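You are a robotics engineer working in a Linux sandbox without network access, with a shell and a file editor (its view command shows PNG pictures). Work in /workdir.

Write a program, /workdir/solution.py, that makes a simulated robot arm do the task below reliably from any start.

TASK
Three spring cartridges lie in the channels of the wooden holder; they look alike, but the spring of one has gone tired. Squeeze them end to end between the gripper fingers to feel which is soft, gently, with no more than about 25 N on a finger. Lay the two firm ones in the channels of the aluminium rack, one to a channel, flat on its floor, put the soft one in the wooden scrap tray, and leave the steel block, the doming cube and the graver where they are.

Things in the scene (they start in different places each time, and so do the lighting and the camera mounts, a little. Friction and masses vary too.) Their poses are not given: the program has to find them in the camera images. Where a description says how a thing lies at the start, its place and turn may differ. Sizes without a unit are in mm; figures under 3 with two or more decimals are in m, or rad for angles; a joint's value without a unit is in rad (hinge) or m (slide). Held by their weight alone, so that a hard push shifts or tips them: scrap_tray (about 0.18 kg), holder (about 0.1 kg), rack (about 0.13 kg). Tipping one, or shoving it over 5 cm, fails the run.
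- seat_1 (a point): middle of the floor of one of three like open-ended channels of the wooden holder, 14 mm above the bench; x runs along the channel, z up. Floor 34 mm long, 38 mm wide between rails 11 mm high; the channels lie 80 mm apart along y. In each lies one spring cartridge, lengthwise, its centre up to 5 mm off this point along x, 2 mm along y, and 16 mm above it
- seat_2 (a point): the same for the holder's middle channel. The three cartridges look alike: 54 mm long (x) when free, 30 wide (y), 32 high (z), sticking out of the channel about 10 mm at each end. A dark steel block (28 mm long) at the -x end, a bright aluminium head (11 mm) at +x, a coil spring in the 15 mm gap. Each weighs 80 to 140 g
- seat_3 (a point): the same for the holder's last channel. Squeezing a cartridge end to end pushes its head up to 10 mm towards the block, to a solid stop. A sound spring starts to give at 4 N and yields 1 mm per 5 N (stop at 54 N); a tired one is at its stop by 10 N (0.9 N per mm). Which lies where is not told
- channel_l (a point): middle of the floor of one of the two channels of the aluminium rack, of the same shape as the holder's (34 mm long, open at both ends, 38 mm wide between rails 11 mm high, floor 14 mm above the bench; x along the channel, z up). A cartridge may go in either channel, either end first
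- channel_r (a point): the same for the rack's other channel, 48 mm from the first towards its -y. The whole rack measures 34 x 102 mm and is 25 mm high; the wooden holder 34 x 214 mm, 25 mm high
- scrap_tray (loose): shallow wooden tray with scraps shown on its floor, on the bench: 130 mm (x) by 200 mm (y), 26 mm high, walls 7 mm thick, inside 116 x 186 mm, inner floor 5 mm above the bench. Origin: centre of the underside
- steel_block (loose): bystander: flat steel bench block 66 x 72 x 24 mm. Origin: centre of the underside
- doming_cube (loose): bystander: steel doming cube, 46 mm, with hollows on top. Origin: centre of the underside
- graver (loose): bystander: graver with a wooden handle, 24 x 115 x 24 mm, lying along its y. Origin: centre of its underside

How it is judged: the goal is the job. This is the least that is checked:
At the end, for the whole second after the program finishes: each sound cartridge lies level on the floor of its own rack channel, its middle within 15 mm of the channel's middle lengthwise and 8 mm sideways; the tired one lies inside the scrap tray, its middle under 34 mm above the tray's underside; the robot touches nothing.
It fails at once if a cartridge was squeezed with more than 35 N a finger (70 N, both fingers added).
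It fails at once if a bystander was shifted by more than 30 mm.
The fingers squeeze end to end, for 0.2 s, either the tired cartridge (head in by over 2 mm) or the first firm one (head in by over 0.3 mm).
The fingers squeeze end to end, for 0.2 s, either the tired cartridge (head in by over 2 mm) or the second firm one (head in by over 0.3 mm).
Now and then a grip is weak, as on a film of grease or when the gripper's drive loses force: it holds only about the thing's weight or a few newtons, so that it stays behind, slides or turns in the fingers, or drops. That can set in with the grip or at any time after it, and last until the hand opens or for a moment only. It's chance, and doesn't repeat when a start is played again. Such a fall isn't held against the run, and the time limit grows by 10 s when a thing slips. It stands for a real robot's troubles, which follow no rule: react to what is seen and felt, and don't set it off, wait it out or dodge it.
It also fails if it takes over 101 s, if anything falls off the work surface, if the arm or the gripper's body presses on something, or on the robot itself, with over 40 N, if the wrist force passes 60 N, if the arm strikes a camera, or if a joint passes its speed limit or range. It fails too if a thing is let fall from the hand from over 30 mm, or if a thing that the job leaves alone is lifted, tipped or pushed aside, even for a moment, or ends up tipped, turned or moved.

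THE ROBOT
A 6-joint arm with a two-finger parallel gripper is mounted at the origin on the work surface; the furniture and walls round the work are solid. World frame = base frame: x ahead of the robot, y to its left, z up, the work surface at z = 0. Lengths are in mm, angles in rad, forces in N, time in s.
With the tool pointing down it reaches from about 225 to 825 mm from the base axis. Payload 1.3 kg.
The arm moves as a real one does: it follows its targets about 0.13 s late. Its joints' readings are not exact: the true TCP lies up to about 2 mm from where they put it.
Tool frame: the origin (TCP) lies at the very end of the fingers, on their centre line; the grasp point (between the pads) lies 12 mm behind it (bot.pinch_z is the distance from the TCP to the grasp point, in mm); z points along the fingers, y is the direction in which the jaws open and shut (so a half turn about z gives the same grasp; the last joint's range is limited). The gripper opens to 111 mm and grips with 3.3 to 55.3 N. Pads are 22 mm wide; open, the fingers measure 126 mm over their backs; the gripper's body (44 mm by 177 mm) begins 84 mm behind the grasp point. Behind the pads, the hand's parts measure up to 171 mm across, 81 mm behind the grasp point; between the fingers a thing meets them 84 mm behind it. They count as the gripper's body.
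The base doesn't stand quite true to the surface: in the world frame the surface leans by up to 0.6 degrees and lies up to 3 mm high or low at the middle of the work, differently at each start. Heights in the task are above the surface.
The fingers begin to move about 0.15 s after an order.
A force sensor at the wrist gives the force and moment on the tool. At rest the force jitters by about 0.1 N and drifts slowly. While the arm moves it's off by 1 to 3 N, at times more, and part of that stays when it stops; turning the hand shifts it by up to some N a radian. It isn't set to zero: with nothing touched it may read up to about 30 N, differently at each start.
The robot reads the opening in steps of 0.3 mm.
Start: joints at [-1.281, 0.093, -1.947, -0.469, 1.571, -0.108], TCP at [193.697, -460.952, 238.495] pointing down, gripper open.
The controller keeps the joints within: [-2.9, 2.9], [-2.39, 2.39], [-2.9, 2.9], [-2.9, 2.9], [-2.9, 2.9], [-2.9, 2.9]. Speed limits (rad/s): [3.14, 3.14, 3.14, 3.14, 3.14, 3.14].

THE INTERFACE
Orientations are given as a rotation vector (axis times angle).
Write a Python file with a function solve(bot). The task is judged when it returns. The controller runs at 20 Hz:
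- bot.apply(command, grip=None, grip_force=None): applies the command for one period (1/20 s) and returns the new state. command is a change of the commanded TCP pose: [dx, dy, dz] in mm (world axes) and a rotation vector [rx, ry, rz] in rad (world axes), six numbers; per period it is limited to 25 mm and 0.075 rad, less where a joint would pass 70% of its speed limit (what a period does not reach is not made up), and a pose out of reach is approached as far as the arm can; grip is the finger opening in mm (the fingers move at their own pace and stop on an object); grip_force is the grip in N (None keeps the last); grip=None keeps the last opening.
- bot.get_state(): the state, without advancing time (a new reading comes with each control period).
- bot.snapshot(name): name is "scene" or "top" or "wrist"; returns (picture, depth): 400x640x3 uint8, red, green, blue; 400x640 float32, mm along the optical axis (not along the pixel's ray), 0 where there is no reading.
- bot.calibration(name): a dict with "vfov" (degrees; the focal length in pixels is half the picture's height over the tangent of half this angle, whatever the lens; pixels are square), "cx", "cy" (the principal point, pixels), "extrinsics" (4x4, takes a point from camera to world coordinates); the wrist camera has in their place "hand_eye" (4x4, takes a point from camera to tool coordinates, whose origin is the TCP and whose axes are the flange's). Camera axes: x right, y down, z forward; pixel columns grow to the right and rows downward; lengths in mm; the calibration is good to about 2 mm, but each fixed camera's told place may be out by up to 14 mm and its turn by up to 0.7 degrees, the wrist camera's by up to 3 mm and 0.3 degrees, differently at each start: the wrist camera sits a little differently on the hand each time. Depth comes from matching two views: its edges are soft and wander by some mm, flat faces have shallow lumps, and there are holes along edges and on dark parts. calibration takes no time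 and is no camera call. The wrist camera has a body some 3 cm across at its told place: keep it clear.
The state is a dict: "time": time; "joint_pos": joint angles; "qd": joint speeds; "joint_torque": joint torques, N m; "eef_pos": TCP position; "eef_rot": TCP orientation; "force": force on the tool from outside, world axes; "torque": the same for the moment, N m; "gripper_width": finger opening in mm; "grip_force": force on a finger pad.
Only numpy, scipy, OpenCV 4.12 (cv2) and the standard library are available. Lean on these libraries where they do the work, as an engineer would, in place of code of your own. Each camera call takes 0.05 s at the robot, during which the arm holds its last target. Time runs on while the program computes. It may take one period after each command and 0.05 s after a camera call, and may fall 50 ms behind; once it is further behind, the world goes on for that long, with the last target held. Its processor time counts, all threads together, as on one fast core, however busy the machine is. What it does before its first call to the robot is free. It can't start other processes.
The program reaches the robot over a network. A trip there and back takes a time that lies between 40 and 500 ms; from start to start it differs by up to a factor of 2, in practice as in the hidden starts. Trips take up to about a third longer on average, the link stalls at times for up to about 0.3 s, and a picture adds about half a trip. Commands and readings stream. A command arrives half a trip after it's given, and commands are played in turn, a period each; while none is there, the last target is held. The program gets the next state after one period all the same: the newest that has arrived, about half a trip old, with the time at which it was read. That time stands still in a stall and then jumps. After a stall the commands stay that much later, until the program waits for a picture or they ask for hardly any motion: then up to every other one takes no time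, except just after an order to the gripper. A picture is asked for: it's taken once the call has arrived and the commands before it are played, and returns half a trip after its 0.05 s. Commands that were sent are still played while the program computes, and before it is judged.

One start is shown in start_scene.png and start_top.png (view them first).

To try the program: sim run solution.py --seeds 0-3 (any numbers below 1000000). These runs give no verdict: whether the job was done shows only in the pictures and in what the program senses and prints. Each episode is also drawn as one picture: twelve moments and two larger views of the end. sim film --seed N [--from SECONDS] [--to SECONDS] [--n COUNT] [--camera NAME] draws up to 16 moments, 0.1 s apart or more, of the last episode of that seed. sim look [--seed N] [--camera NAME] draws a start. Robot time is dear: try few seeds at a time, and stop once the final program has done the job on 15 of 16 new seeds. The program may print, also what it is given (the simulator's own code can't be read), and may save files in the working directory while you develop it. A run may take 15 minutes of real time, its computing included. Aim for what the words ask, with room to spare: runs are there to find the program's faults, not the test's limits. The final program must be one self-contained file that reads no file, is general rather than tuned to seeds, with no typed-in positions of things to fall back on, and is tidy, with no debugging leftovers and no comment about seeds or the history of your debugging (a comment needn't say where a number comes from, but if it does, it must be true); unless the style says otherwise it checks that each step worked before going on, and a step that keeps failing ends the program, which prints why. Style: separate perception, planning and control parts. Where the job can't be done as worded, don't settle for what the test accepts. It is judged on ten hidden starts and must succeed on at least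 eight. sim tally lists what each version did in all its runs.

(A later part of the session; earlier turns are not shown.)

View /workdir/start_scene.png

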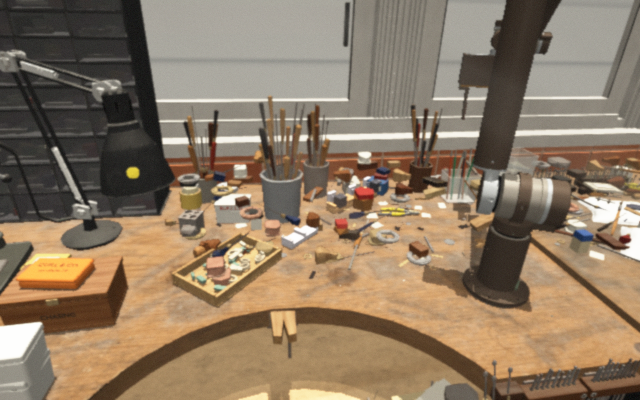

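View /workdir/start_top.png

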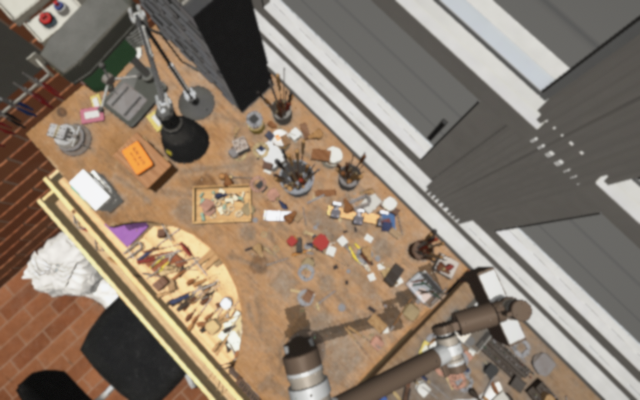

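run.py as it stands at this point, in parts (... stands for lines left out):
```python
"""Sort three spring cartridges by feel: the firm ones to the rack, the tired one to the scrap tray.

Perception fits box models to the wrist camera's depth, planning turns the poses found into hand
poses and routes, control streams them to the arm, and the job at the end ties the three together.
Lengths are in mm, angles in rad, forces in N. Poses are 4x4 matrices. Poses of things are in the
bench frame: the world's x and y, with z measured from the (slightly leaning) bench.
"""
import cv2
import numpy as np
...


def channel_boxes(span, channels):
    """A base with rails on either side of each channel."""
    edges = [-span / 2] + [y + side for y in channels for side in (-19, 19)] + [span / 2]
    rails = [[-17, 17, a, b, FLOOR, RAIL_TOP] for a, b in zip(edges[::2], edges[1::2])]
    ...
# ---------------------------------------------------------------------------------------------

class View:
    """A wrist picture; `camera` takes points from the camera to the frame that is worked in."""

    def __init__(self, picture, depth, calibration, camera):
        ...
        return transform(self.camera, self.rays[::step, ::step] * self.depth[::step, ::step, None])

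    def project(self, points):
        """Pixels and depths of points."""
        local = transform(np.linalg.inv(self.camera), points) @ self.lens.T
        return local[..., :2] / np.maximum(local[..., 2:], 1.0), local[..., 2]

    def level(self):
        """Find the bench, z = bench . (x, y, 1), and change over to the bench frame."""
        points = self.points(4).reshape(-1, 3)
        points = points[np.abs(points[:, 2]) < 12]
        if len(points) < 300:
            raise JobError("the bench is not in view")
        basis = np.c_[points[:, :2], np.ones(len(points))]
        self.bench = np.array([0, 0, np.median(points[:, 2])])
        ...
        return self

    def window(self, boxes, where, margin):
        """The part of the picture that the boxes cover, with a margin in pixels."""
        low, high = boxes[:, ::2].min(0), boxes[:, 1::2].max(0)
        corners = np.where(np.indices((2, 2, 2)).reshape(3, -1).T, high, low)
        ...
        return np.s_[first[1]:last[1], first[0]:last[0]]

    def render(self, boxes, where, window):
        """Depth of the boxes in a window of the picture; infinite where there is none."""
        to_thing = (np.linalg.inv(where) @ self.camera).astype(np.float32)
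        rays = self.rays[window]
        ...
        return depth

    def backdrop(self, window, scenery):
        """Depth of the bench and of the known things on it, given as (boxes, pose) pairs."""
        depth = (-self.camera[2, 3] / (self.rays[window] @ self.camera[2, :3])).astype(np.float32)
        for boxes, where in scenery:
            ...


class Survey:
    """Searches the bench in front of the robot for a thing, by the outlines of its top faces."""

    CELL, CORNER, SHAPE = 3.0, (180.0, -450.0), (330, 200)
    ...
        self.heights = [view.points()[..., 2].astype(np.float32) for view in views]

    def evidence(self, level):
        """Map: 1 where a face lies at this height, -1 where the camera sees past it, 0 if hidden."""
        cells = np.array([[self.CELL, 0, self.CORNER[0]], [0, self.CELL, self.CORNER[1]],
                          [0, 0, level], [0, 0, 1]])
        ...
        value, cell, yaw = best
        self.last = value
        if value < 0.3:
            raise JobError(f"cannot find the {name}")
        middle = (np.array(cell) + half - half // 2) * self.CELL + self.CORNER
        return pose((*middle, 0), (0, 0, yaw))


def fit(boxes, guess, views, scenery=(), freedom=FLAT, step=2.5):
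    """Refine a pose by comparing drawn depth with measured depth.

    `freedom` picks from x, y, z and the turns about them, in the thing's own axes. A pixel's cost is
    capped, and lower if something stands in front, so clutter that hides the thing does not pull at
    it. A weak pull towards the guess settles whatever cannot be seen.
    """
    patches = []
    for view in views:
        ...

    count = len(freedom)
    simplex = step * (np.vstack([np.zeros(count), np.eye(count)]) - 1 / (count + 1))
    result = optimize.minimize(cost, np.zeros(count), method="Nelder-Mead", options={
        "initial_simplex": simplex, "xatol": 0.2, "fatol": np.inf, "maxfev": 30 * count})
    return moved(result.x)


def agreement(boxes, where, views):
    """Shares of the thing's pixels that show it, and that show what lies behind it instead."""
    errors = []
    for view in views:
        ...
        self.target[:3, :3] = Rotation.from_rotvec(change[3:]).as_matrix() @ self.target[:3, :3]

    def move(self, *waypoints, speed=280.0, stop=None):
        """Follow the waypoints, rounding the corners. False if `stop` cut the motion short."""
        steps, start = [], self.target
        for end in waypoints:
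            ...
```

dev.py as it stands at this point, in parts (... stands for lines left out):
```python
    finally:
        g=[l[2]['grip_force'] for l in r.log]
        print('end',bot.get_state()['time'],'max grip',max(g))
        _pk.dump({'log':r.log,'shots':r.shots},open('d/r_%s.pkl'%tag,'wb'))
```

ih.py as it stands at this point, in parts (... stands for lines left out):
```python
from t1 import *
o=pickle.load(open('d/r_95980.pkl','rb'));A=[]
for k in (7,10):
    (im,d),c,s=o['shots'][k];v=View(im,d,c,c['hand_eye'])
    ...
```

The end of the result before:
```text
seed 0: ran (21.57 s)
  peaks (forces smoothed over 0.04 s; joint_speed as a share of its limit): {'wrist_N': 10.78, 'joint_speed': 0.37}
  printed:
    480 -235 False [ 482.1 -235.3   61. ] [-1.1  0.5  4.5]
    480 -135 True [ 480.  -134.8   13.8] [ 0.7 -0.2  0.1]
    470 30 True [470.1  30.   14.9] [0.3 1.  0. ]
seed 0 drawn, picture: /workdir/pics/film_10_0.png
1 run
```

```bash
cd /workdir; cat > solution.py <<'E'
"""Sort three spring cartridges by feel: the firm ones to the rack, the tired one to the scrap tray.

Perception fits box models to the wrist camera's depth, planning turns the poses found into hand
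poses and routes, control streams these to the arm, and the job at the end ties the three together.
Lengths are in mm, angles in rad, forces in N. Poses are 4x4 matrices, as a rule in the bench frame:
the world's x and y, with z measured from the slightly leaning bench.
"""
from dataclasses import dataclass
from itertools import product

import cv2
import numpy as np
from scipy import ndimage, optimize
from scipy.spatial.transform import Rotation

cv2.setNumThreads(1)


class JobError(Exception):
    """The job cannot go on."""


class Mishap(Exception):
    """A step went wrong in a way that calls for a new look and another try."""


# --------------------------------------------------------------------------------------------------
# Geometry, and the things as unions of boxes (x0, x1, y0, y1, z0, z1)
# --------------------------------------------------------------------------------------------------

LENGTH, WIDTH, HEIGHT = 54.0, 30.0, 32.0
BLOCK_LENGTH, HEAD_LENGTH = 28.0, 11.0
BLOCK_MIDDLE = (BLOCK_LENGTH - LENGTH) / 2
FLOOR, RAIL_TOP, TRAY_FLOOR = 14.0, 25.0, 5.0
SEATS_Y = (-80.0, 0.0, 80.0)
CHANNELS_Y = (-24.0, 24.0)


def pose(position=(0, 0, 0), rotvec=(0, 0, 0)):
    matrix = np.eye(4)
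    matrix[:3, :3] = cv2.Rodrigues(np.array(rotvec, float))[0]
    matrix[:3, 3] = position
    return matrix


def shifted(start, offset):
    return pose(offset) @ start


def transform(matrix, points):
    return points @ matrix[:3, :3].T + matrix[:3, 3]


def heading(matrix):
    return np.arctan2(matrix[1, 0], matrix[0, 0])


def difference(start, end):
    """Shift and rotation vector that take one pose to the other, in the outer frame's axes."""
    return end[:3, 3] - start[:3, 3], Rotation.from_matrix(end[:3, :3] @ start[:3, :3].T).as_rotvec()


def advanced(start, shift, turn):
    end = pose(rotvec=turn) @ start
    end[:3, 3] = start[:3, 3] + shift
    return end


def separation(a, b):
    return np.linalg.norm(a[:2, 3] - b[:2, 3])


def distance_to(boxes, where, points):
    """Signed distance from points to the nearest of the boxes."""
    local = transform(np.linalg.inv(where), points)[:, None]
    excess = np.maximum(boxes[:, ::2] - local, local - boxes[:, 1::2])
    return (np.linalg.norm(np.maximum(excess, 0), axis=2) + np.minimum(excess.max(2), 0)).min(1)


def cartridge_boxes(length=LENGTH):
    """Block, head (two crossed boxes each, for the rounded edges) and spring, about the middle."""
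    end, y, z, edge = length / 2, WIDTH / 2, HEIGHT / 2, 2.5
    block, head = (-end, BLOCK_LENGTH - end), (end - HEAD_LENGTH, end)
    sections = (-y, y, edge - z, z - edge), (edge - y, y - edge, -z, z)
    spring = (block[1], head[0], -7, 7, -7, 7)
    return np.array([part + section for part in (block, head) for section in sections] + [spring])


def channel_boxes(span, channels):
    """A base with rails on either side of each channel."""
    edges = [-span / 2] + [y + side for y in channels for side in (-19, 19)] + [span / 2]
    rails = [[-17, 17, a, b, FLOOR, RAIL_TOP] for a, b in zip(edges[::2], edges[1::2])]
    return np.array([[-17, 17, -span / 2, span / 2, 0, FLOOR]] + rails)


def in_channel(fixture, y):
    """Pose of a cartridge that lies in the middle of a channel."""
    return fixture @ pose((0, y, FLOOR + HEIGHT / 2))


CARTRIDGE = cartridge_boxes()
RACK = channel_boxes(102, CHANNELS_Y)
HOLDER = channel_boxes(214, SEATS_Y)
FULL_HOLDER = np.vstack([HOLDER] + [CARTRIDGE + np.repeat([0, y, FLOOR + HEIGHT / 2], 2) for y in SEATS_Y])
TRAY_WALLS = np.array([[-65, -58, -100, 100, 0, 26], [58, 65, -100, 100, 0, 26],
                       [-65, 65, -100, -93, 0, 26], [-65, 65, 93, 100, 0, 26]], float)
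ROLLS = [pose(rotvec=(quarter * np.pi / 2, 0, 0)) for quarter in range(4)]


# --------------------------------------------------------------------------------------------------
# Perception
# --------------------------------------------------------------------------------------------------

FINGERTIP_DEPTH = 185.0     # whatever is nearer to the wrist camera may be the hand itself
FLAT, FREE = [0, 1, 5], [0, 1, 2, 3, 4, 5]


class View:
    """A wrist picture; `camera` takes points from the camera to the frame that is worked in."""

    def __init__(self, picture, depth, calibration, camera):
        focal = depth.shape[0] / 2 / np.tan(np.radians(calibration["vfov"]) / 2)
        cx, cy = calibration["cx"], calibration["cy"]
        rows, columns = np.indices(depth.shape)
        self.lens = np.array([[focal, 0, cx], [0, focal, cy], [0, 0, 1]])
        self.rays = np.dstack([(columns - cx) / focal, (rows - cy) / focal, np.ones(depth.shape)]).astype(np.float32)
        self.grey = cv2.cvtColor(picture, cv2.COLOR_RGB2GRAY).astype(np.float32)
        self.depth = np.where(depth > 0, depth, np.nan).astype(np.float32)
        filled = cv2.medianBlur(depth, 3)
        self.nearest = cv2.erode(filled, np.ones((3, 3)))
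        self.smooth = (cv2.dilate(filled, np.ones((3, 3))) - self.nearest < 15) & (depth > FINGERTIP_DEPTH)
        self.camera = camera
        self.bench = None

    def points(self, step=1):
        return transform(self.camera, self.rays[::step, ::step] * self.depth[::step, ::step, None])

    def project(self, points):
        """Pixels and depths of points."""
        local = transform(np.linalg.inv(self.camera), points) @ self.lens.T
        return local[..., :2] / np.maximum(local[..., 2:], 1.0), local[..., 2]

    def sample(self, image, points):
        """What one of this view's images holds where the points appear."""
        return ndimage.map_coordinates(image, self.project(points)[0].T[::-1], order=0, cval=np.nan)

    def level(self):
        """Find the bench, z = bench . (x, y, 1), and change over to the bench frame."""
        points = self.points(4).reshape(-1, 3)
        points = points[np.abs(points[:, 2]) < 12]
        if len(points) < 300:
            raise JobError("the bench is not in view")
        basis = np.c_[points[:, :2], np.ones(len(points))]
        self.bench = np.array([0, 0, np.median(points[:, 2])])
        for band in (5, 3, 2, 1.5, 1.5):
            near = np.abs(points[:, 2] - basis @ self.bench) < band
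            self.bench = np.linalg.lstsq(basis[near], points[near, 2], rcond=None)[0]
        shear = np.eye(4)
        shear[2, [0, 1, 3]] = -self.bench
        self.camera = shear @ self.camera
        return self

    def window(self, boxes, where, margin):
        """The part of the picture that the boxes cover, with a margin in pixels."""
        corners = np.array(list(product(*zip(boxes[:, ::2].min(0), boxes[:, 1::2].max(0)))))
        pixels = self.project(transform(where, corners))[0]
        size = self.depth.shape[::-1]
        first = np.clip(pixels.min(0) - margin, 0, size).astype(int)
        last = np.clip(pixels.max(0) + margin + 1, 0, size).astype(int)
        return np.s_[first[1]:last[1], first[0]:last[0]]

    def render(self, boxes, where, window):
        """Depth of the boxes in a window of the picture; infinite where there is none."""
        to_thing = (np.linalg.inv(where) @ self.camera).astype(np.float32)
        rays = self.rays[window]
        slowness = 1 / (np.tensordot(to_thing[:3, :3], rays, (1, 2)) + np.float32(1e-12))
        depth = np.full(rays.shape[:2], np.inf, np.float32)
        for box in boxes.astype(np.float32):
            a = (box[::2] - to_thing[:3, 3])[:, None, None] * slowness
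            b = (box[1::2] - to_thing[:3, 3])[:, None, None] * slowness
            enter, leave = np.minimum(a, b).max(0), np.maximum(a, b).min(0)
            np.minimum(depth, enter, out=depth, where=enter < leave)
        return depth

    def backdrop(self, window, scenery):
        """Depth of the bench and of the known things on it, given as (boxes, pose) pairs."""
        depth = (-self.camera[2, 3] / (self.rays[window] @ self.camera[2, :3])).astype(np.float32)
        for boxes, where in scenery:
            depth = np.minimum(depth, self.render(boxes, where, window))
        return depth


class Survey:
    """Searches the bench in front of the robot for a thing, by the outlines of its top faces."""

    CELL, CORNER, SHAPE = 3.0, (180.0, -450.0), (330, 200)

    def __init__(self, views):
        self.views = views
        self.heights = [view.points()[..., 2].astype(np.float32) for view in views]

    def evidence(self, level):
        """Map: 1 where a face lies at this height, -1 where the camera sees past it, 0 if hidden."""
        cells = np.array([[self.CELL, 0, self.CORNER[0]], [0, self.CELL, self.CORNER[1]], [0, 0, level], [0, 0, 1]])
        votes = []
        for view, height in zip(self.views, self.heights):
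            warp = view.lens @ (np.linalg.inv(view.camera) @ cells)[:3]
            seen = cv2.warpPerspective(height, warp, self.SHAPE[::-1], borderValue=np.nan,
                                       flags=cv2.INTER_NEAREST | cv2.WARP_INVERSE_MAP) - level
            votes.append((np.abs(seen) < 4).astype(np.float32) - (seen < -4))
        return (np.sum(votes, 0) / np.maximum(np.abs(votes).sum(0), 1)).astype(np.float32)

    def find(self, name, boxes, levels, turn):
        """Rough pose of the thing; `turn` is the angle after which it looks the same again."""
        half = int(np.hypot(np.abs(boxes[:, :2]).max(), np.abs(boxes[:, 2:4]).max()) / self.CELL) + 4
        border = half // 2
        y, x = np.mgrid[-half:half + 1, -half:half + 1] * self.CELL
        top = np.max([b[5] * ((b[0] <= x) & (x <= b[1]) & (b[2] <= y) & (y <= b[3])) for b in boxes], 0)
        layers = []
        for level in levels:
            face = top == level
            around = ndimage.binary_dilation(face, iterations=3) & (top < level)
            template = (face / face.sum() - around / around.sum()) / (2 * len(levels))
            layers.append((np.pad(self.evidence(level), border), template.astype(np.float32)))
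        matches = []
        for yaw in np.arange(-turn / 2, turn / 2, np.radians(4)):
            spin = cv2.getRotationMatrix2D((half, half), -np.degrees(yaw), 1)
            scores = sum(cv2.matchTemplate(evidence, cv2.warpAffine(template, spin, template.shape), cv2.TM_CCORR)
                         for evidence, template in layers)
            _, score, _, cell = cv2.minMaxLoc(scores)
            matches.append((score, cell, yaw))
        score, cell, yaw = max(matches)
        if score < 0.3:
            raise JobError(f"cannot find the {name}")
        middle = (np.array(cell) + half - border) * self.CELL + self.CORNER
        return pose((*middle, 0), (0, 0, yaw))


def fit(boxes, guess, views, scenery=(), freedom=FLAT, step=2.5):
    """Refine a pose by comparing drawn depth with measured depth.

    `freedom` picks from x, y, z and the turns about them, in the thing's own axes. A pixel's cost is
    capped, and lower if something stands in front, so clutter that hides the thing does not pull at
    it. A weak pull towards the guess settles whatever cannot be seen.
    """
    patches = []
    for view in views:
        window = view.window(boxes, guess, 12)
        measured = view.depth[window]
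        if measured.size == 0:
            continue
        if view.bench is None:
            behind = np.full_like(measured, view.project(guess[:3, 3])[1] + 35)
            measured = np.minimum(measured, behind)
        else:
            behind = view.backdrop(window, scenery)
        patches.append((view, window, measured, behind))
    lever = np.abs(boxes[:, :4]).max()

    def moved(values):
        change = np.zeros(6)
        change[freedom] = values
        return guess @ pose(change[:3], change[3:] / lever)

    def cost(values):
        where, total = moved(values), 0.3 * values @ values
        for view, window, measured, behind in patches:
            drawn = np.minimum(view.render(boxes, where, window), behind)
            error = np.clip(measured - cv2.GaussianBlur(drawn, (5, 5), 1.1), -7, 7) / 7
            total += np.nansum(np.maximum(error, -0.6 * error))
        return total

    count = len(freedom)
    simplex = step * (np.vstack([np.zeros(count), np.eye(count)]) - 1 / (count + 1))
    options = {"initial_simplex": simplex, "xatol": 0.2, "fatol": np.inf, "maxfev": 30 * count}
    return moved(optimize.minimize(cost, np.zeros(count), method="Nelder-Mead", options=options).x)


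def agreement(boxes, where, views):
    """Shares of the thing's pixels that show it, and that show what lies behind it instead."""
    errors = [[np.nan]]
    for view in views:
        window = view.window(boxes, where, 3)
        if view.depth[window].size:
            drawn = view.render(boxes, where, window)
            inside = ndimage.binary_erosion(np.isfinite(drawn), iterations=2)
            errors.append(view.depth[window][inside] - drawn[inside])
    errors = np.concatenate(errors)
    return np.mean(np.abs(errors) < 4), np.mean(errors > 6)


def is_seen(boxes, where, views):
    shown, missing = agreement(boxes, where, views)
    return shown > 0.25 and missing < 0.15 * shown


def register(boxes, points, guesses, views):
    """Pose of a thing that lies anyhow: the guess that best explains the points, once drawn to them."""
    points = points[::len(points) // 200 + 1]

    def drawn_in(guess):
        def distances(change):
            return distance_to(boxes, guess @ pose(change[:3], change[3:] / 20), points)
        change = optimize.least_squares(distances, np.zeros(6), loss="cauchy", f_scale=2, max_nfev=15).x
        where = guess @ pose(change[:3], change[3:] / 20)
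        return np.mean(np.abs(distances(change)) < 2) - 2 * agreement(boxes, where, views)[1], where

    return max(map(drawn_in, guesses), key=lambda entry: entry[0])[1]


def find_in_hand(boxes, guess, view):
    """Pose of the held cartridge in the tool frame, also if it has slid or turned."""
    held = fit(boxes, guess, [view], freedom=FREE)
    if agreement(boxes, held, [view])[0] > 0.8:
        return held
    points = view.points(2).reshape(-1, 3)
    points = points[np.all(np.abs(points - (0, 0, -5)) < (35, boxes[:, 1].max() - 3, 40), axis=1)]
    if len(points) < 50:
        return held
    guesses = [advanced(guess, (0, 0, slide), (0, turn, 0)) for slide in (0, 12) for turn in (-0.5, 0, 0.5)]
    other = fit(boxes, register(boxes, points, guesses, [view]), [view], freedom=FREE)
    return max(held, other, key=lambda where: np.dot(agreement(boxes, where, [view]), (1, -2)))


def find_stray(views, first_views, first_poses, scenery):
    """Pose of a cartridge that has come to lie somewhere unknown, or None.

    It shows as points in space that was empty in the first views, or taken up by a cartridge then,
    and that belong to nothing else known.
    """
    points = np.vstack([view.points(2)[view.smooth[::2, ::2]] for view in views])
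    points = points[(points[:, 2] > 10) & (points[:, 2] < 85)]
    votes = np.zeros(len(points))
    for view in first_views:
        depth = view.project(points)[1]
        votes += view.sample(view.nearest, points) > depth + 6
        votes -= np.abs(view.sample(view.depth, points) - depth) < 4
    fresh = votes > 0
    for where in first_poses:
        near = np.linalg.norm(points - where[:3, 3], axis=1) < 40
        fresh[near] |= distance_to(CARTRIDGE, where, points[near]) < 3
    points = points[fresh]
    for boxes, where in scenery:
        points = points[distance_to(boxes, where, points) > 3]
    if len(points) < 60:
        return None

    cells = tuple(((points[:, :2] - points[:, :2].min(0)) // 5).astype(int).T)
    counts = np.zeros(np.max(cells, axis=1) + 1)
    np.add.at(counts, cells, 1)
    labels = ndimage.label(ndimage.binary_dilation(counts >= 3, iterations=2))[0][cells]
    points = points[(labels > 0) & (labels == np.bincount(labels, labels > 0).argmax())]
    if len(points) < 60:
        return None

    x, y, top = *points[:, :2].mean(0), np.percentile(points[:, 2], 85)
    lying = [pose((x, y, top - HEIGHT / 2), (0, 0, yaw)) @ pose((5, 0, 0)) for yaw in np.arange(8) * np.pi / 4]
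    standing = [pose((x, y, top - LENGTH / 2), (0, 0, yaw)) @ pose(rotvec=(0, pitch, 0))
                for yaw in (0, np.pi / 4) for pitch in (-np.pi / 2, np.pi / 2)]
    where = register(CARTRIDGE, points, lying + standing * int(top > 48), views)
    where = fit(CARTRIDGE, top_up(where, views), views, scenery, FREE)
    return where if is_seen(CARTRIDGE, where, views) else None


def top_up(where, views):
    """Roll the pose so that its z leaves the face with the two bright screws, if they can be seen."""
    marks = np.array([[-21.5, -10, HEIGHT / 2], [-21.5, 10, HEIGHT / 2]])
    patch = np.array([[x, y, 0] for x in range(-3, 4) for y in range(-3, 4)])

    def contrast(face):
        best = 1.5 if face is faces[0] else 0.0
        for view in views:
            sight = view.camera[:3, 3] - face[:3, 3]
            if face[:3, 2] @ sight > 0.2 * np.linalg.norm(sight):
                spots = [view.sample(view.grey, transform(face, mark + patch)) for mark in marks]
                best = np.fmax(best, min(spot.max() / (np.median(spot) + 1) for spot in spots))
        return best

    faces = sorted((where @ roll for roll in ROLLS), key=lambda face: -face[2, 2])
    return max(faces, key=contrast)


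def obstacle_points(views, lowest):
    """Points on what stands higher than `lowest`: those on bulky things, and those on slender ones."""
    bulky, slender = [], []
    for view in views:
        scale = np.nan_to_num(view.depth) / view.lens[0, 0]
        solid = cv2.medianBlur(view.smooth.astype(np.uint8), 3)
        core = cv2.distanceTransform(solid, cv2.DIST_L2, 5) * scale > 12
        broad = cv2.distanceTransform((~core).astype(np.uint8), cv2.DIST_L2, 5) * scale < 16
        points = view.points()
        high = view.smooth & (points[..., 2] > lowest)
        bulky.append(points[high & broad])
        slender.append(points[high & ~broad])
    return np.vstack(bulky), np.vstack(slender)


# --------------------------------------------------------------------------------------------------
# Planning
# --------------------------------------------------------------------------------------------------

CARRY_HEIGHT = 62.0         # of the TCP: a held cartridge then passes over one in a channel
LIFT = 42.0
LOOK_HEIGHT = 140.0
FINGER_ROOM = 12.0          # between an open finger and the cartridge
WRIST_TURNS = (-0.7, 2.6)
LEANS = np.radians([0, 8, -8, 16, -16, 24, -24, 34, -34, 45, -45])


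def pointing_down(position, yaw=np.pi / 2):
    return pose(position, (0, 0, yaw)) @ pose(rotvec=(np.pi, 0, 0))


def look_poses(spot):
    """Two views from the robot's side, so that the second sees under what hides a thing in the first."""
    return [pointing_down((spot[0] + dx, spot[1] + dy, LOOK_HEIGHT)) for dx, dy in ((-35, 5), (-85, -55))]


def above(hand):
    return shifted(hand, (0, 0, max(LIFT, CARRY_HEIGHT - hand[2, 3])))


def lean(hand):
    return np.arccos(np.clip(-hand[2, 2], -1, 1))


def bearing(hand):
    return np.arctan2(hand[1, 3], hand[0, 3])


def wrist_turn(hand):
    """Yaw of the hand against the arm's plane, unwrapped about the middle of WRIST_TURNS."""
    start = np.mean(WRIST_TURNS) - np.pi
    return (heading(hand) - bearing(hand) - start) % (2 * np.pi) + start


def reachable(hand):
    return lean(hand) < np.radians(52) and WRIST_TURNS[0] < wrist_turn(hand) < WRIST_TURNS[1]


def fill(box, spacing):
    axes = [np.linspace(a, b, int(np.ceil((b - a) / spacing)) + 1) for a, b in zip(box[::2], box[1::2])]
    return np.array(list(product(*axes)))


BODY_POINTS = np.vstack([fill(box, 12) for box in (
    (-22, 22, -89, 89, -175, -93), (53, 83, -13, 17, -180, -150), (-30, 30, -30, 30, -290, -190))])
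TIP_POINTS = fill((-11, 11, 0, 9, -35, 0), 6)
FINGER_POINTS = np.vstack([fill((-11, 11, 0, 9, -35, 0), 11), fill((-11, 11, 0, 22, -90, -45), 11)])


def both_fingers(points, opening):
    one = points + (0, opening / 2, 0)
    return np.vstack([one, one * (1, -1, 1)])


@dataclass
class Grasp:
    hand: np.ndarray
    opening: float
    end_to_end: bool


class Planner:
    """Chooses hand poses and routes by cost, which grows as the hand comes near to things."""

    CELL, CORNER, SHAPE = 5.0, np.array([150.0, -480.0, 0.0]), (120, 210, 80)

    def __init__(self, bulky, slender):
        self.field = self.nearness(bulky) + 0.02 * self.nearness(slender)
        self.blocked = []

    def cells(self, points):
        return tuple(np.clip(np.rint((points - self.CORNER) / self.CELL), 0, np.array(self.SHAPE) - 1).astype(int).T)

    def nearness(self, points):
        counts = np.zeros(self.SHAPE, np.int32)
        np.add.at(counts, self.cells(points), 1)
        distance = ndimage.distance_transform_edt(counts[1:-1, 1:-1, 1:-1] < 2, sampling=self.CELL)
        return np.pad(np.maximum(1 - distance / 15, 0) ** 2, 1)

    def crowding(self, hand, points):
        return self.field[self.cells(transform(hand, points))].sum()

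    def stance_cost(self, hand, opening, scenery):
        """Cost of going down to this pose: the body near obstacles, the fingers near known things."""
        cost = sum(self.crowding(shifted(hand, (0, 0, up)), BODY_POINTS) for up in (0, LIFT / 2, LIFT))
        tips = transform(hand, both_fingers(TIP_POINTS, opening))
        gap = min([tips[:, 2].min() - 1] + [distance_to(boxes, where, tips).min() for boxes, where in scenery
                                            if separation(where, hand) < 170])
        cost += 1.5 * np.clip(5 - gap, 0, 12) ** 2
        cost += sum(60 for other in self.blocked if np.abs(other - hand)[:3, :3].max() < 0.1
                    and separation(other, hand) < 15)
        return cost + 4 * lean(hand) ** 2

    def release(self, held, opening, goals, scenery, hand_now):
        """(cost, hand pose) for laying the cartridge, at `held` in the hand, at the best of the goals."""
        best = (np.inf, None)
        for (penalty, goal), flip, quarter in product(goals, (0, np.pi), range(4)):
            # The block is most of the weight, so it gets a little more of the floor than the head.
            lying = goal @ pose(rotvec=(0, 0, flip)) @ pose((2, 0, -(quarter % 2))) @ ROLLS[quarter]
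            hand = lying @ np.linalg.inv(held)
            cost = penalty + 25 * (quarter > 0) + 2 * abs(wrist_turn(hand) - wrist_turn(hand_now))
            if cost < best[0] and reachable(hand):
                cost += self.stance_cost(hand, opening, scenery)
                best = min(best, (cost, hand), key=lambda entry: entry[0])
        return best

    def grasp(self, cartridge, goals, scenery):
        """The best grasp, with an eye to laying the cartridge down. End to end unless that is barred."""
        options = []
        for axis, span, side in zip((0, 0, 1, 1, 2, 2), np.repeat([LENGTH, WIDTH, HEIGHT], 2), (1, -1) * 3):
            jaw = side * cartridge[:3, axis]
            if abs(jaw[2]) > 0.65:
                continue
            across = np.cross(jaw, (0, 0, -1)) / np.hypot(*jaw[:2])
            frame = cartridge @ pose((BLOCK_MIDDLE * (axis > 0), 0, 0))
            frame[:3, :3] = np.column_stack([across, jaw, np.cross(across, jaw)])
            for angle, (depth, shallow), (room, tight) in product(
                    LEANS, ((9, 0), (3, 2), (-5, 12)), ((FINGER_ROOM, 0), (6, 12))):
                hand = frame @ pose(rotvec=(0, angle, 0)) @ pose((0, 0, depth))
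                if reachable(hand):
                    cost = shallow + tight + 70 * (axis > 0) + max(1 - wrist_turn(hand), 0)
                    options.append((cost, Grasp(hand, span + 2 * room, axis == 0)))
        best = (np.inf, None)
        for cost, grasp in sorted(options, key=lambda entry: entry[0]):
            if cost < best[0]:
                cost += self.stance_cost(grasp.hand, grasp.opening, scenery)
            if cost < best[0]:
                held = np.linalg.inv(grasp.hand) @ cartridge
                cost += self.release(held, grasp.opening, goals[grasp.end_to_end], scenery, grasp.hand)[0]
                best = min(best, (cost, grasp), key=lambda entry: entry[0])
        if best[1] is None:
            raise JobError("a cartridge lies so that the hand cannot take it")
        return best[1]

    def route(self, start, end, opening, loaded):
        """Waypoints round the obstacles. With a load they stay low, so that a slip is a short fall."""
        shift, turn = difference(start, end)
        yaw = wrist_turn(end) + bearing(end) - wrist_turn(start) - bearing(start)
        if abs(yaw) > np.pi / 2 and yaw * turn[2] < 0:
            turn *= 1 - 2 * np.pi / np.linalg.norm(turn)
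        inwards = -(start + end)[:3, 3] * (1, 1, 0) / np.linalg.norm((start + end)[:2, 3])
        points = np.vstack([BODY_POINTS[::3], both_fingers(FINGER_POINTS, opening)])
        straight = [advanced(start, share * shift, share * turn) for share in (0.15, 0.5, 0.85)]

        def cost(path):
            total = 0.0
            for a, b in zip([start] + path, path):
                step, spin = difference(a, b)
                length = np.linalg.norm(step)
                count = int(length / 15 + np.linalg.norm(spin) / 0.2) + 1
                total += length / 25 + loaded * length * b[2, 3] / 1500
                total += sum(self.crowding(advanced(a, share * step, share * spin), points)
                             for share in (np.arange(count) + 0.5) / count)
            return total

        paths = [[shifted(hand, aside * inwards + (0, 0, max(floor - hand[2, 3], 0))) for hand in straight] + [end]
                 for aside in (0, 20, 40, 60, 85, -20) for floor in (0, 85, 145)]
        return min(paths, key=cost)


def channel_goals(rack, holder, taken):
    """(penalty, pose) of the free channels; the far one is filled first, so no load passes over it."""
    channels = sorted((in_channel(rack, y) for y in CHANNELS_Y), key=lambda goal: -separation(goal, holder))
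    return [(10 * rank, goal) for rank, goal in enumerate(channels)
            if all(separation(goal, other) > 30 for other in taken)]


def tray_goals(tray, taken, clutter):
    """(penalty, pose) of free places in the tray, away from the tall scraps (`clutter`) if possible."""
    goals = []
    for y, yaw in product((-50, -25, 0, 25, 50), (0, -0.5, 0.5)):
        goal = tray @ pose((0, y, TRAY_FLOOR + HEIGHT / 2), (0, 0, yaw))
        if all(separation(goal, other) > 60 for other in taken):
            near = np.linalg.norm(clutter[:, :2] - goal[:2, 3], axis=1) < 30
            goals.append((min(near.sum() / 100, 10) + 2 * abs(yaw) + goal[1, 3] / 100, goal))
    return sorted(goals, key=lambda entry: entry[0])


def lies_in_channel(cartridge, rack):
    for y in CHANNELS_Y:
        local = np.linalg.inv(in_channel(rack, y)) @ cartridge
        level = np.abs(local[2, 1:3]).max() > np.cos(np.radians(7))
        if level and np.all(np.abs(local[:3, 3]) < (10, 5.5, 3)):
            return True
    return False


def lies_in_tray(cartridge, tray):
    return np.all(np.abs((np.linalg.inv(tray) @ cartridge)[:3, 3]) < (42, 76, 26))


# --------------------------------------------------------------------------------------------------
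# Control
# --------------------------------------------------------------------------------------------------

PERIOD = 0.05
SHUT = 12.0                 # the opening ordered for a grip
LIGHT_GRIP, FULL_GRIP = 6.0, 18.0


class Arm:
    """Streams smooth motions and works the gripper. Poses are the TCP's, in the world frame."""

    TURN_RATE = 1.2
    BLEND = np.hanning(10)[1:-1] / np.hanning(10).sum()

    def __init__(self, bot):
        self.bot = bot
        self.state = bot.get_state()
        self.target = self.hand
        self.calibration = bot.calibration("wrist")

    @property
    def hand(self):
        return pose(self.state["eef_pos"], self.state["eef_rot"])

    @property
    def width(self):
        return self.state["gripper_width"]

    def tick(self, change=np.zeros(6), **grip):
        self.state = self.bot.apply(change, **grip)
        self.target = advanced(self.target, change[:3], change[3:])

    def move(self, *waypoints, speed=260.0, stop=None):
        """Follow the waypoints, rounding the corners. False if `stop` cut the motion short."""
        steps = []
        for start, end in zip((self.target,) + waypoints, waypoints):
            shift, turn = difference(start, end)
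            seconds = max(np.linalg.norm(shift) / speed, np.linalg.norm(turn) / self.TURN_RATE)
            count = int(seconds / PERIOD) + 1
            steps += [np.r_[shift, turn] / count] * count
        for change in np.apply_along_axis(np.convolve, 0, np.array(steps), self.BLEND):
            self.tick(change)
            if stop and stop():
                return False
        return True

    def settle(self, stop=None):
        """Hold until the readings show the arm at rest. False if `stop` cut the wait short."""
        for count in range(30):
            self.tick()
            if stop and stop():
                return False
            arrived = np.linalg.norm(self.state["eef_pos"] - self.target[:3, 3]) < 2.5
            if np.abs(self.state["qd"]).max() < 0.02 and count >= (3 if arrived else 14):
                break
        return True

    def reach(self, *waypoints, speed, stop):
        return self.move(*waypoints, speed=speed, stop=stop) and self.settle(stop)

    def force_guard(self, limit):
        """A `stop` test that trips when the wrist force has changed by more than the limit."""
        zero = self.state["force"].copy()
        return lambda: np.linalg.norm(self.state["force"] - zero) > limit

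    def snapshot(self):
        """A picture at rest. The robot does not report its target, so the reading trims our copy."""
        for _ in range(3):
            self.settle()
            picture, depth = self.bot.snapshot("wrist")
            self.state = self.bot.get_state()
            if np.abs(self.state["qd"]).max() < 0.04:
                break
        shift, turn = difference(self.target, self.hand)
        gain = 1.0 if np.linalg.norm(shift) > 4 else 0.3
        self.target = advanced(self.target, gain * shift, gain * turn)
        return picture, depth

    def look(self):
        return View(*self.snapshot(), self.calibration, self.hand @ self.calibration["hand_eye"]).level()

    def look_in_hand(self):
        return View(*self.snapshot(), self.calibration, self.calibration["hand_eye"])

    def await_fingers(self, ready, steady):
        """Wait until `ready` has held, with the fingers still, for `steady` seconds of readings."""
        since, width = self.state["time"], self.width
        for _ in range(36):
            self.tick()
            if not ready() or abs(self.width - width) > 0.4:
                since, width = self.state["time"], self.width
            elif self.state["time"] - since >= steady:
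                return True
        return False

    def open(self, width):
        self.tick(grip=width)
        if not self.await_fingers(lambda: abs(self.width - width) < 2, 0.0):
            raise Mishap("the fingers did not open")

    def squeeze(self, force, seconds):
        """Grip with this force and return the opening."""
        self.tick(grip=SHUT, grip_force=force)
        if not self.await_fingers(lambda: self.state["grip_force"] > 0.8 * force, seconds):
            raise Mishap(f"the grip did not build up to {force:.0f} N")
        return self.width


# --------------------------------------------------------------------------------------------------
# The job
# --------------------------------------------------------------------------------------------------

MAX_TRIES = 5


@dataclass(eq=False)
class Cartridge:
    pose: np.ndarray
    tired: bool | None = None
    tries: int = 0


class Job:
    def __init__(self, bot):
        self.arm = Arm(bot)
        self.first_views, self.first_poses, self.cartridges = [], [], []
        self.holder = self.rack = self.tray = self.planner = self.scraps = None

    def run(self):
        self.survey()
        while pending := [cartridge for cartridge in self.cartridges if not self.is_home(cartridge)]:
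            cartridge = pending[0]
            cartridge.tries += 1
            if cartridge.tries > MAX_TRIES:
                raise JobError(f"a cartridge is still not in its place after {MAX_TRIES} tries")
            try:
                self.lay(cartridge, *self.take(cartridge))
            except Mishap as mishap:
                print(f"{self.arm.state['time']:.1f} s: {mishap}")
                self.recover(cartridge)
        if sum(cartridge.tired for cartridge in self.cartridges) != 1:
            raise JobError("more than one cartridge felt tired")
        print("done: the firm cartridges lie in the rack, the tired one in the tray")

    # What is known

    def is_home(self, cartridge):
        if cartridge.tired is None:
            return False
        if cartridge.tired:
            return lies_in_tray(cartridge.pose, self.tray)
        return lies_in_channel(cartridge.pose, self.rack)

    def scenery(self, without):
        others = [(CARTRIDGE, other.pose) for other in self.cartridges if other is not without]
        return [(HOLDER, self.holder), (RACK, self.rack), (TRAY_WALLS, self.tray)] + others

    def goals(self, cartridge, end_to_end):
        """Where to lay it. A firm one that is held crosswise stops in the tray, to be taken anew."""
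        taken = [other.pose for other in self.cartridges if other is not cartridge]
        channels = channel_goals(self.rack, self.holder, taken)
        if cartridge.tired or not end_to_end or (cartridge.tired is None and not channels):
            return tray_goals(self.tray, taken, self.scraps)
        if not channels:
            raise JobError("no channel of the rack is free for a firm cartridge")
        return channels

    def bench_height(self, hand):
        view = min(self.first_views, key=lambda view: np.linalg.norm((view.camera - hand)[:3, 3]))
        return view.bench @ (*hand[:2, 3], 1)

    def to_world(self, hand):
        return shifted(hand, (0, 0, self.bench_height(hand)))

    def to_bench(self, hand):
        return shifted(hand, (0, 0, -self.bench_height(hand)))

    # Moving about

    def travel(self, end, opening, lost=None):
        """Go to a pose above the bench; `lost` tells when the load, if there is one, has slipped out."""
        arm, bumped = self.arm, self.arm.force_guard(14)
        start = self.to_bench(arm.target)
        path = self.planner.route(start, end, opening, loaded=lost is not None)
        if arm.move(*map(self.to_world, path), speed=200 if lost else 260,
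                    stop=lambda: bumped() or (lost is not None and lost())):
            return
        if bumped():
            back = difference(arm.target, arm.hand)[0]
            arm.move(shifted(arm.hand, 20 * back / max(np.linalg.norm(back), 1)))
            raise Mishap("the hand met something on its way")
        raise Mishap("the cartridge slipped out on the way")

    def look_around(self, spot):
        views = []
        for hand in look_poses(spot):
            self.travel(hand, self.arm.width)
            views.append(self.arm.look())
        return views

    # The steps

    def survey(self):
        """Sweep the camera over the bench, find the things, and measure rack and holder from near."""
        arm = self.arm
        x, y, z = arm.target[:3, 3]
        lead_in = [pointing_down((0.85 * x, 0.85 * y, z + 70), heading(arm.target) + 0.5),
                   pointing_down((330, -270, z + 70), heading(arm.target) + 1.7)]
        for y in (-230, -55, 120, 295):
            arm.move(*lead_in, pointing_down((380, y, 280)))
            self.first_views.append(arm.look())
            lead_in = []
        survey = Survey(list(self.first_views))
        holder = survey.find("holder", FULL_HOLDER, (RAIL_TOP, FLOOR + HEIGHT), 2 * np.pi)
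        rack = survey.find("rack", RACK, (FLOOR, RAIL_TOP), np.pi)
        tray = survey.find("scrap tray", TRAY_WALLS, (TRAY_WALLS[0, 5],), np.pi)
        self.tray = fit(TRAY_WALLS, tray, [min(survey.views, key=lambda view: separation(view.camera, tray))])
        self.scraps = np.vstack(obstacle_points(survey.views, 30))
        self.planner = Planner(*obstacle_points(survey.views, 52))

        rack_views = self.look_around(rack[:2, 3])
        self.rack = fit(RACK, rack, rack_views)
        holder_views = self.look_around(holder[:2, 3])
        self.holder = fit(HOLDER, holder, holder_views)
        self.first_views += rack_views + holder_views
        self.first_poses = [fit(CARTRIDGE, in_channel(self.holder, y), holder_views, [(HOLDER, self.holder)])
                            for y in SEATS_Y]
        self.first_poses.sort(key=lambda where: separation(where, self.rack))
        self.cartridges = [Cartridge(where) for where in self.first_poses]
        if not is_seen(RACK, self.rack, rack_views) or not is_seen(HOLDER, self.holder, holder_views):
            raise JobError("the rack or the holder does not look right from near")

    def take(self, cartridge):
        """Grip the cartridge and feel its spring. Returns the grasp and the cartridge's pose in the hand."""
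        arm = self.arm
        goals = {end_to_end: self.goals(cartridge, end_to_end)[:5] for end_to_end in (True, False)}
        grasp = self.planner.grasp(cartridge.pose, goals, self.scenery(cartridge))
        arm.tick(grip=grasp.opening)
        self.travel(above(grasp.hand), grasp.opening)
        arm.settle()
        arm.open(grasp.opening)
        if not arm.reach(self.to_world(grasp.hand), speed=40, stop=arm.force_guard(7)):
            self.planner.blocked.append(grasp.hand)
            arm.move(self.to_world(above(grasp.hand)), speed=120)
            raise Mishap("the hand met something on its way down")
        try:
            light, full = arm.squeeze(LIGHT_GRIP, 0.1), arm.squeeze(FULL_GRIP, 0.3)
            if grasp.end_to_end:
                cartridge.tired = self.is_tired(light, full)
        except Mishap:
            arm.open(grasp.opening)
            arm.move(self.to_world(above(grasp.hand)), speed=120)
            raise
        return grasp, np.linalg.inv(self.to_bench(arm.hand)) @ cartridge.pose

    @staticmethod
    def is_tired(light, full):
        """Judge the spring by the openings under the light and the full grip."""
        firm_length, stop_length = LENGTH - (FULL_GRIP - 4) / 5, LENGTH - 10
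        if abs(full - stop_length) < 2 and light - full > 1.2:
            print(f"tired: {light:.1f} mm at {LIGHT_GRIP:.0f} N, {full:.1f} mm at {FULL_GRIP:.0f} N")
            return True
        if abs(full - firm_length) < 2 and light - full > 1.2:
            print(f"firm: {light:.1f} mm at {LIGHT_GRIP:.0f} N, {full:.1f} mm at {FULL_GRIP:.0f} N")
            return False
        raise Mishap(f"openings of {light:.1f} and {full:.1f} mm fit neither spring")

    def lay(self, cartridge, grasp, held):
        """Carry the gripped cartridge to its place, set it down, and check it there."""
        arm, gripped = self.arm, self.arm.width

        def lost():
            return arm.width < gripped - 6

        if not arm.move(self.to_world(above(grasp.hand)), speed=70, stop=lost):
            raise Mishap("the cartridge slipped out as it was lifted")
        for _ in range(5):
            held = self.measure_held(grasp, held, lost)
            hand_now = self.to_bench(arm.target)
            release = self.planner.release(held, grasp.opening, self.goals(cartridge, grasp.end_to_end),
                                           self.scenery(cartridge), hand_now)[1]
            if release is None:
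                raise Mishap("the cartridge cannot be laid down as it is held")
            shift, turn = difference(hand_now, release)
            if np.linalg.norm(shift[:2]) > 8 or np.linalg.norm(turn) > 0.15:
                self.travel(above(release), gripped, lost)
            elif self.lower(release, lost):
                break
        else:
            raise Mishap("the cartridge does not go down into its place")
        cartridge.pose = self.to_bench(arm.hand) @ held
        arm.open(grasp.opening)
        arm.move(self.to_world(above(release)), speed=90)

        view = arm.look()
        cartridge.pose = fit(CARTRIDGE, cartridge.pose, [view], self.scenery(cartridge), FREE)
        if any(agreement(CARTRIDGE, other.pose, [view])[1] > 0.2
               for other in self.cartridges if separation(other.pose, release) < 70):
            raise Mishap("a cartridge is not where it was laid")

    def measure_held(self, grasp, held, lost):
        view = self.arm.look_in_hand()
        if lost():
            raise Mishap("the cartridge slipped out of the grip")
        return find_in_hand(cartridge_boxes(self.arm.width if grasp.end_to_end else LENGTH), held, view)

    def lower(self, release, lost):
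        """Go down until the cartridge rests. If it is held up on the way, go back up and return False."""
        arm = self.arm
        touched = arm.force_guard(5)

        def stop():
            return touched() or lost()

        if arm.move(self.to_world(shifted(release, (0, 0, 20))), speed=60, stop=stop):
            arm.reach(self.to_world(shifted(release, (0, 0, -1.5))), speed=20, stop=stop)
        if lost():
            raise Mishap("the cartridge slipped out as it was lowered")
        if self.to_bench(arm.hand)[2, 3] < release[2, 3] + 4:
            return True
        arm.move(self.to_world(above(release)), speed=90)
        return False

    def recover(self, cartridge):
        """Free the hand, then find out where everything near it has come to lie."""
        arm = self.arm
        spot = arm.hand[:2, 3]
        arm.settle()
        if arm.state["grip_force"] > 1 and arm.width > SHUT + 3:
            floor = shifted(self.to_bench(arm.target), (0, 0, 12 - self.to_bench(arm.target)[2, 3]))
            arm.reach(self.to_world(floor), speed=25, stop=arm.force_guard(4))
            arm.open(arm.width + 2 * FINGER_ROOM)
        hand = self.to_bench(arm.target)
        if hand[2, 3] < CARRY_HEIGHT + 15:
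            arm.move(self.to_world(shifted(hand, (0, 0, CARRY_HEIGHT + 15 - hand[2, 3]))), speed=120)
        arm.tick(grip=LENGTH + 50)

        views = self.look_around(spot)
        if np.linalg.norm(self.rack[:2, 3] - spot) < 110:
            self.rack = fit(RACK, self.rack, views, step=5)
        if np.linalg.norm(self.holder[:2, 3] - spot) < 150:
            self.holder = fit(HOLDER, self.holder, views, step=5)
        for other in self.cartridges:
            if other is not cartridge and np.linalg.norm(other.pose[:2, 3] - spot) < 110:
                other.pose = fit(CARTRIDGE, other.pose, views, self.scenery(other), FREE)
        self.relocate(cartridge, views, spot)
        for other in self.cartridges:
            if np.linalg.norm(other.pose[:2, 3] - spot) < 110 and agreement(CARTRIDGE, other.pose, views)[1] > 0.3:
                self.relocate(other, views, spot)

    def relocate(self, cartridge, views, spot):
        """Find the cartridge where it was, or else in these views, or else further round the spot."""
        scenery = self.scenery(cartridge)
        where = fit(CARTRIDGE, cartridge.pose, views, scenery, FREE)
        shown, missing = agreement(CARTRIDGE, where, views)
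        if shown > 0.1 and missing < 0.05:
            cartridge.pose = where
            return
        for offset in (None, (-40, 90), (-40, -90)):
            if offset is not None:
                views = self.look_around(spot + offset)
            where = find_stray(views, self.first_views, self.first_poses, scenery)
            if where is not None:
                cartridge.pose = where
                return
        raise JobError("cannot find the cartridge that slipped")


def solve(bot):
    try:
        Job(bot).run()
    except (JobError, Mishap) as error:
        print(f"stopped: {error}")
E
cat > dev.py <<'E'


# ---- development wrapper: records states and pictures
import pickle as _pk, time as _tm
np.set_printoptions(precision=1, suppress=True, linewidth=160)
_solve = solve
class _Rec:
    def __init__(s, bot): s.b=bot; s.log=[]; s.shots=[]; s.pinch_z=bot.pinch_z
    def apply(s, c, **k):
        st=s.b.apply(c, **k); s.log.append((np.array(c),k,st)); return st
    def snapshot(s, n):
        r=s.b.snapshot(n); s.shots.append((r,s.b.calibration(n),s.b.get_state())); return r
    def __getattr__(s, n): return getattr(s.b, n)
def _sh(T): return '%s %s'%(T[:3,3],Rotation.from_matrix(T[:3,:3]).as_euler('xyz',degrees=True))
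def _wrap(cls,name,after):
    f=getattr(cls,name)
    def g(self,*a,**k):
        r=f(self,*a,**k); after(self,r,*a); return r
    setattr(cls,name,g)
_t=lambda s:'  [%.1f]'%s.arm.state['time']
_wrap(Job,'survey',lambda s,r:print(_t(s),'holder',s.holder[:2,3],'%.0f'%np.degrees(heading(s.holder)),'rack',s.rack[:2,3],'tray',s.tray[:2,3]))
_wrap(Planner,'grasp',lambda s,r,*a:print('   grasp',_sh(r.hand),r.opening,r.end_to_end))
_wrap(Job,'measure_held',lambda s,r,*a:print(_t(s),'held',_sh(r),s.arm.width))
def _laid(s,r,c,*a):
    ref=s.tray if c.tired else min((in_channel(s.rack,y) for y in CHANNELS_Y),key=lambda g:separation(g,c.pose))
    print(_t(s),'laid',_sh(np.linalg.inv(ref)@c.pose),s.is_home(c))
_wrap(Job,'lay',_laid)
_wrap(Job,'relocate',lambda s,r,c,v,*a:print(_t(s),'found',_sh(c.pose),np.array(agreement(CARTRIDGE,c.pose,v))*100))
def solve(bot):
    r=_Rec(bot); tag='%d'%(abs(bot.calibration('top')['extrinsics'][0,3])*1000%100000)
    print('tag',tag)
    try: _solve(r)
    finally:
        print('end',bot.get_state()['time'],'max grip %.1f'%max(l[2]['grip_force'] for l in r.log))
        _pk.dump({'log':r.log,'shots':r.shots},open('d/r_%s.pkl'%tag,'wb'))
E
cat > t2.py <<'E'
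from solution import *
import pickle,time
np.set_printoptions(precision=1,suppress=True)
o=pickle.load(open('d/r_95980.pkl','rb'))
def sh(T): return '%s %s'%(T[:3,3],Rotation.from_matrix(T[:3,:3]).as_euler('xyz',degrees=True))
for k in (7,8,10,11,13,14):
    (im,d),c,s=o['shots'][k];v=View(im,d,c,c['hand_eye']);b=cartridge_boxes(s['gripper_width']);t=time.process_time()
    h=find_in_hand(b,pose((0,0,-9),(0,0,np.pi/2))@pose(rotvec=(np.pi,0,0)),v);print(sh(h),agreement(b,h,[v]),time.process_time()-t)
E
OMP_NUM_THREADS=1 python3 t2.py; cat solution.py dev.py > run.py; sim run run.py --seeds 1
```

```text
[ 0.1  1.5 -8.9] [176.7  -0.4  90.6] (np.float64(0.9414428010866285), np.float64(0.01856323573800181)) 0.05848004699999998
[ 0.1  1.4 -9. ] [177.7  -0.8  90.3] (np.float64(0.9432195711265479), np.float64(0.01948051948051948)) 0.07109039100000003
[ 0.3  1.2 -8.9] [178.9   0.3  90.2] (np.float64(0.8513736263736263), np.float64(0.03365384615384615)) 0.10536415600000004
[ 0.3  1.3 -8.7] [178.2  -0.6  90.1] (np.float64(0.9157952669235003), np.float64(0.026967528893780957)) 0.09878443100000012
[ 0.3  1.4 -8.9] [179.   -0.5  89.9] (np.float64(0.9118936694984927), np.float64(0.03288572211564812)) 0.05288170599999997
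[ 0.1  1.6 -8.8] [177.3  -0.   90.1] (np.float64(0.9223555371672872), np.float64(0.03392635498551924)) 0.0850108810000001
seed 1: ran (75.61 s, 2.88 s of it while the program computed)
  peaks (forces smoothed over 0.04 s; joint_speed as a share of its limit): {'wrist_N': 19.37, 'joint_speed': 0.52}
  printed:
    tag 96679
      [16.9] holder [ 470.5 -137.9] -1 rack [480.5 164.6] tray [484.7 361.3]
       grasp [470.4 -56.2  21. ] [180.    0.   91.2] 78.0 True
    firm: 53.5 mm at 6 N, 51.0 mm at 18 N
      [23.8] held [-1.  -1.6 -9.4] [178.   -1.1  90.1] 51.019
      [26.8] held [-1.1 -1.8 -9.5] [178.7  -0.8  90.2] 51.019
      [31.1] laid [3.4 1.  0.1] [-0.8  1.5 -0.9] True
       grasp [ 467.6 -139.9   27.5] [180.  34.  89.] 78.0 True
    firm: 53.5 mm at 6 N, 51.0 mm at 18 N
      [38.3] held [ -5.6   1.2 -15.8] [116.3 -20.1  83.2] 51.019
      [41.3] held [-1.1 -2.2 -3.3] [123.4  -1.3  88.1] 51.019
      [43.0] held [-1.  -1.7 -3.3] [125.7  -1.2  88.4] 51.019
      [47.2] laid [ 3.5 -0.3  1. ] [-87.1   0.4   4.5] True
       grasp [ 472.7 -216.1   27. ] [180.    8.   87.3] 78.0 True
    52.0 s: the hand met something on its way down
      [55.8] found [ 472.9 -218.3   30.6] [ 1.7  0.8 -3.4] [69.4  0.1]
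       grasp [ 472.6 -222.    22.4] [-179.1   24.    87. ] 78.0 True
    tired: 48.5 mm at 6 N, 43.8 mm at 18 N
      [62.5] held [ 0.2 -1.2 -9.1] [-156.8    1.5   87.3] 43.82000000000001
      [67.5] held [-0.3 -1.7 -8.7] [-155.8    0.4   88.9] 43.82000000000001
      [69.3] held [-0.4 -1.7 -8.8] [-156.3    0.2   88.7] 43.82000000000001
      [74.1] laid [-0.8 49.  21.5] [-0.3  0.6  0.4] True
    done: the firm cartridges lie in the rack, the tired one in the tray
    end 74.1917 max grip 18.0
seed 1 drawn, picture: /workdir/pics/film_11_1.png
1 run
```

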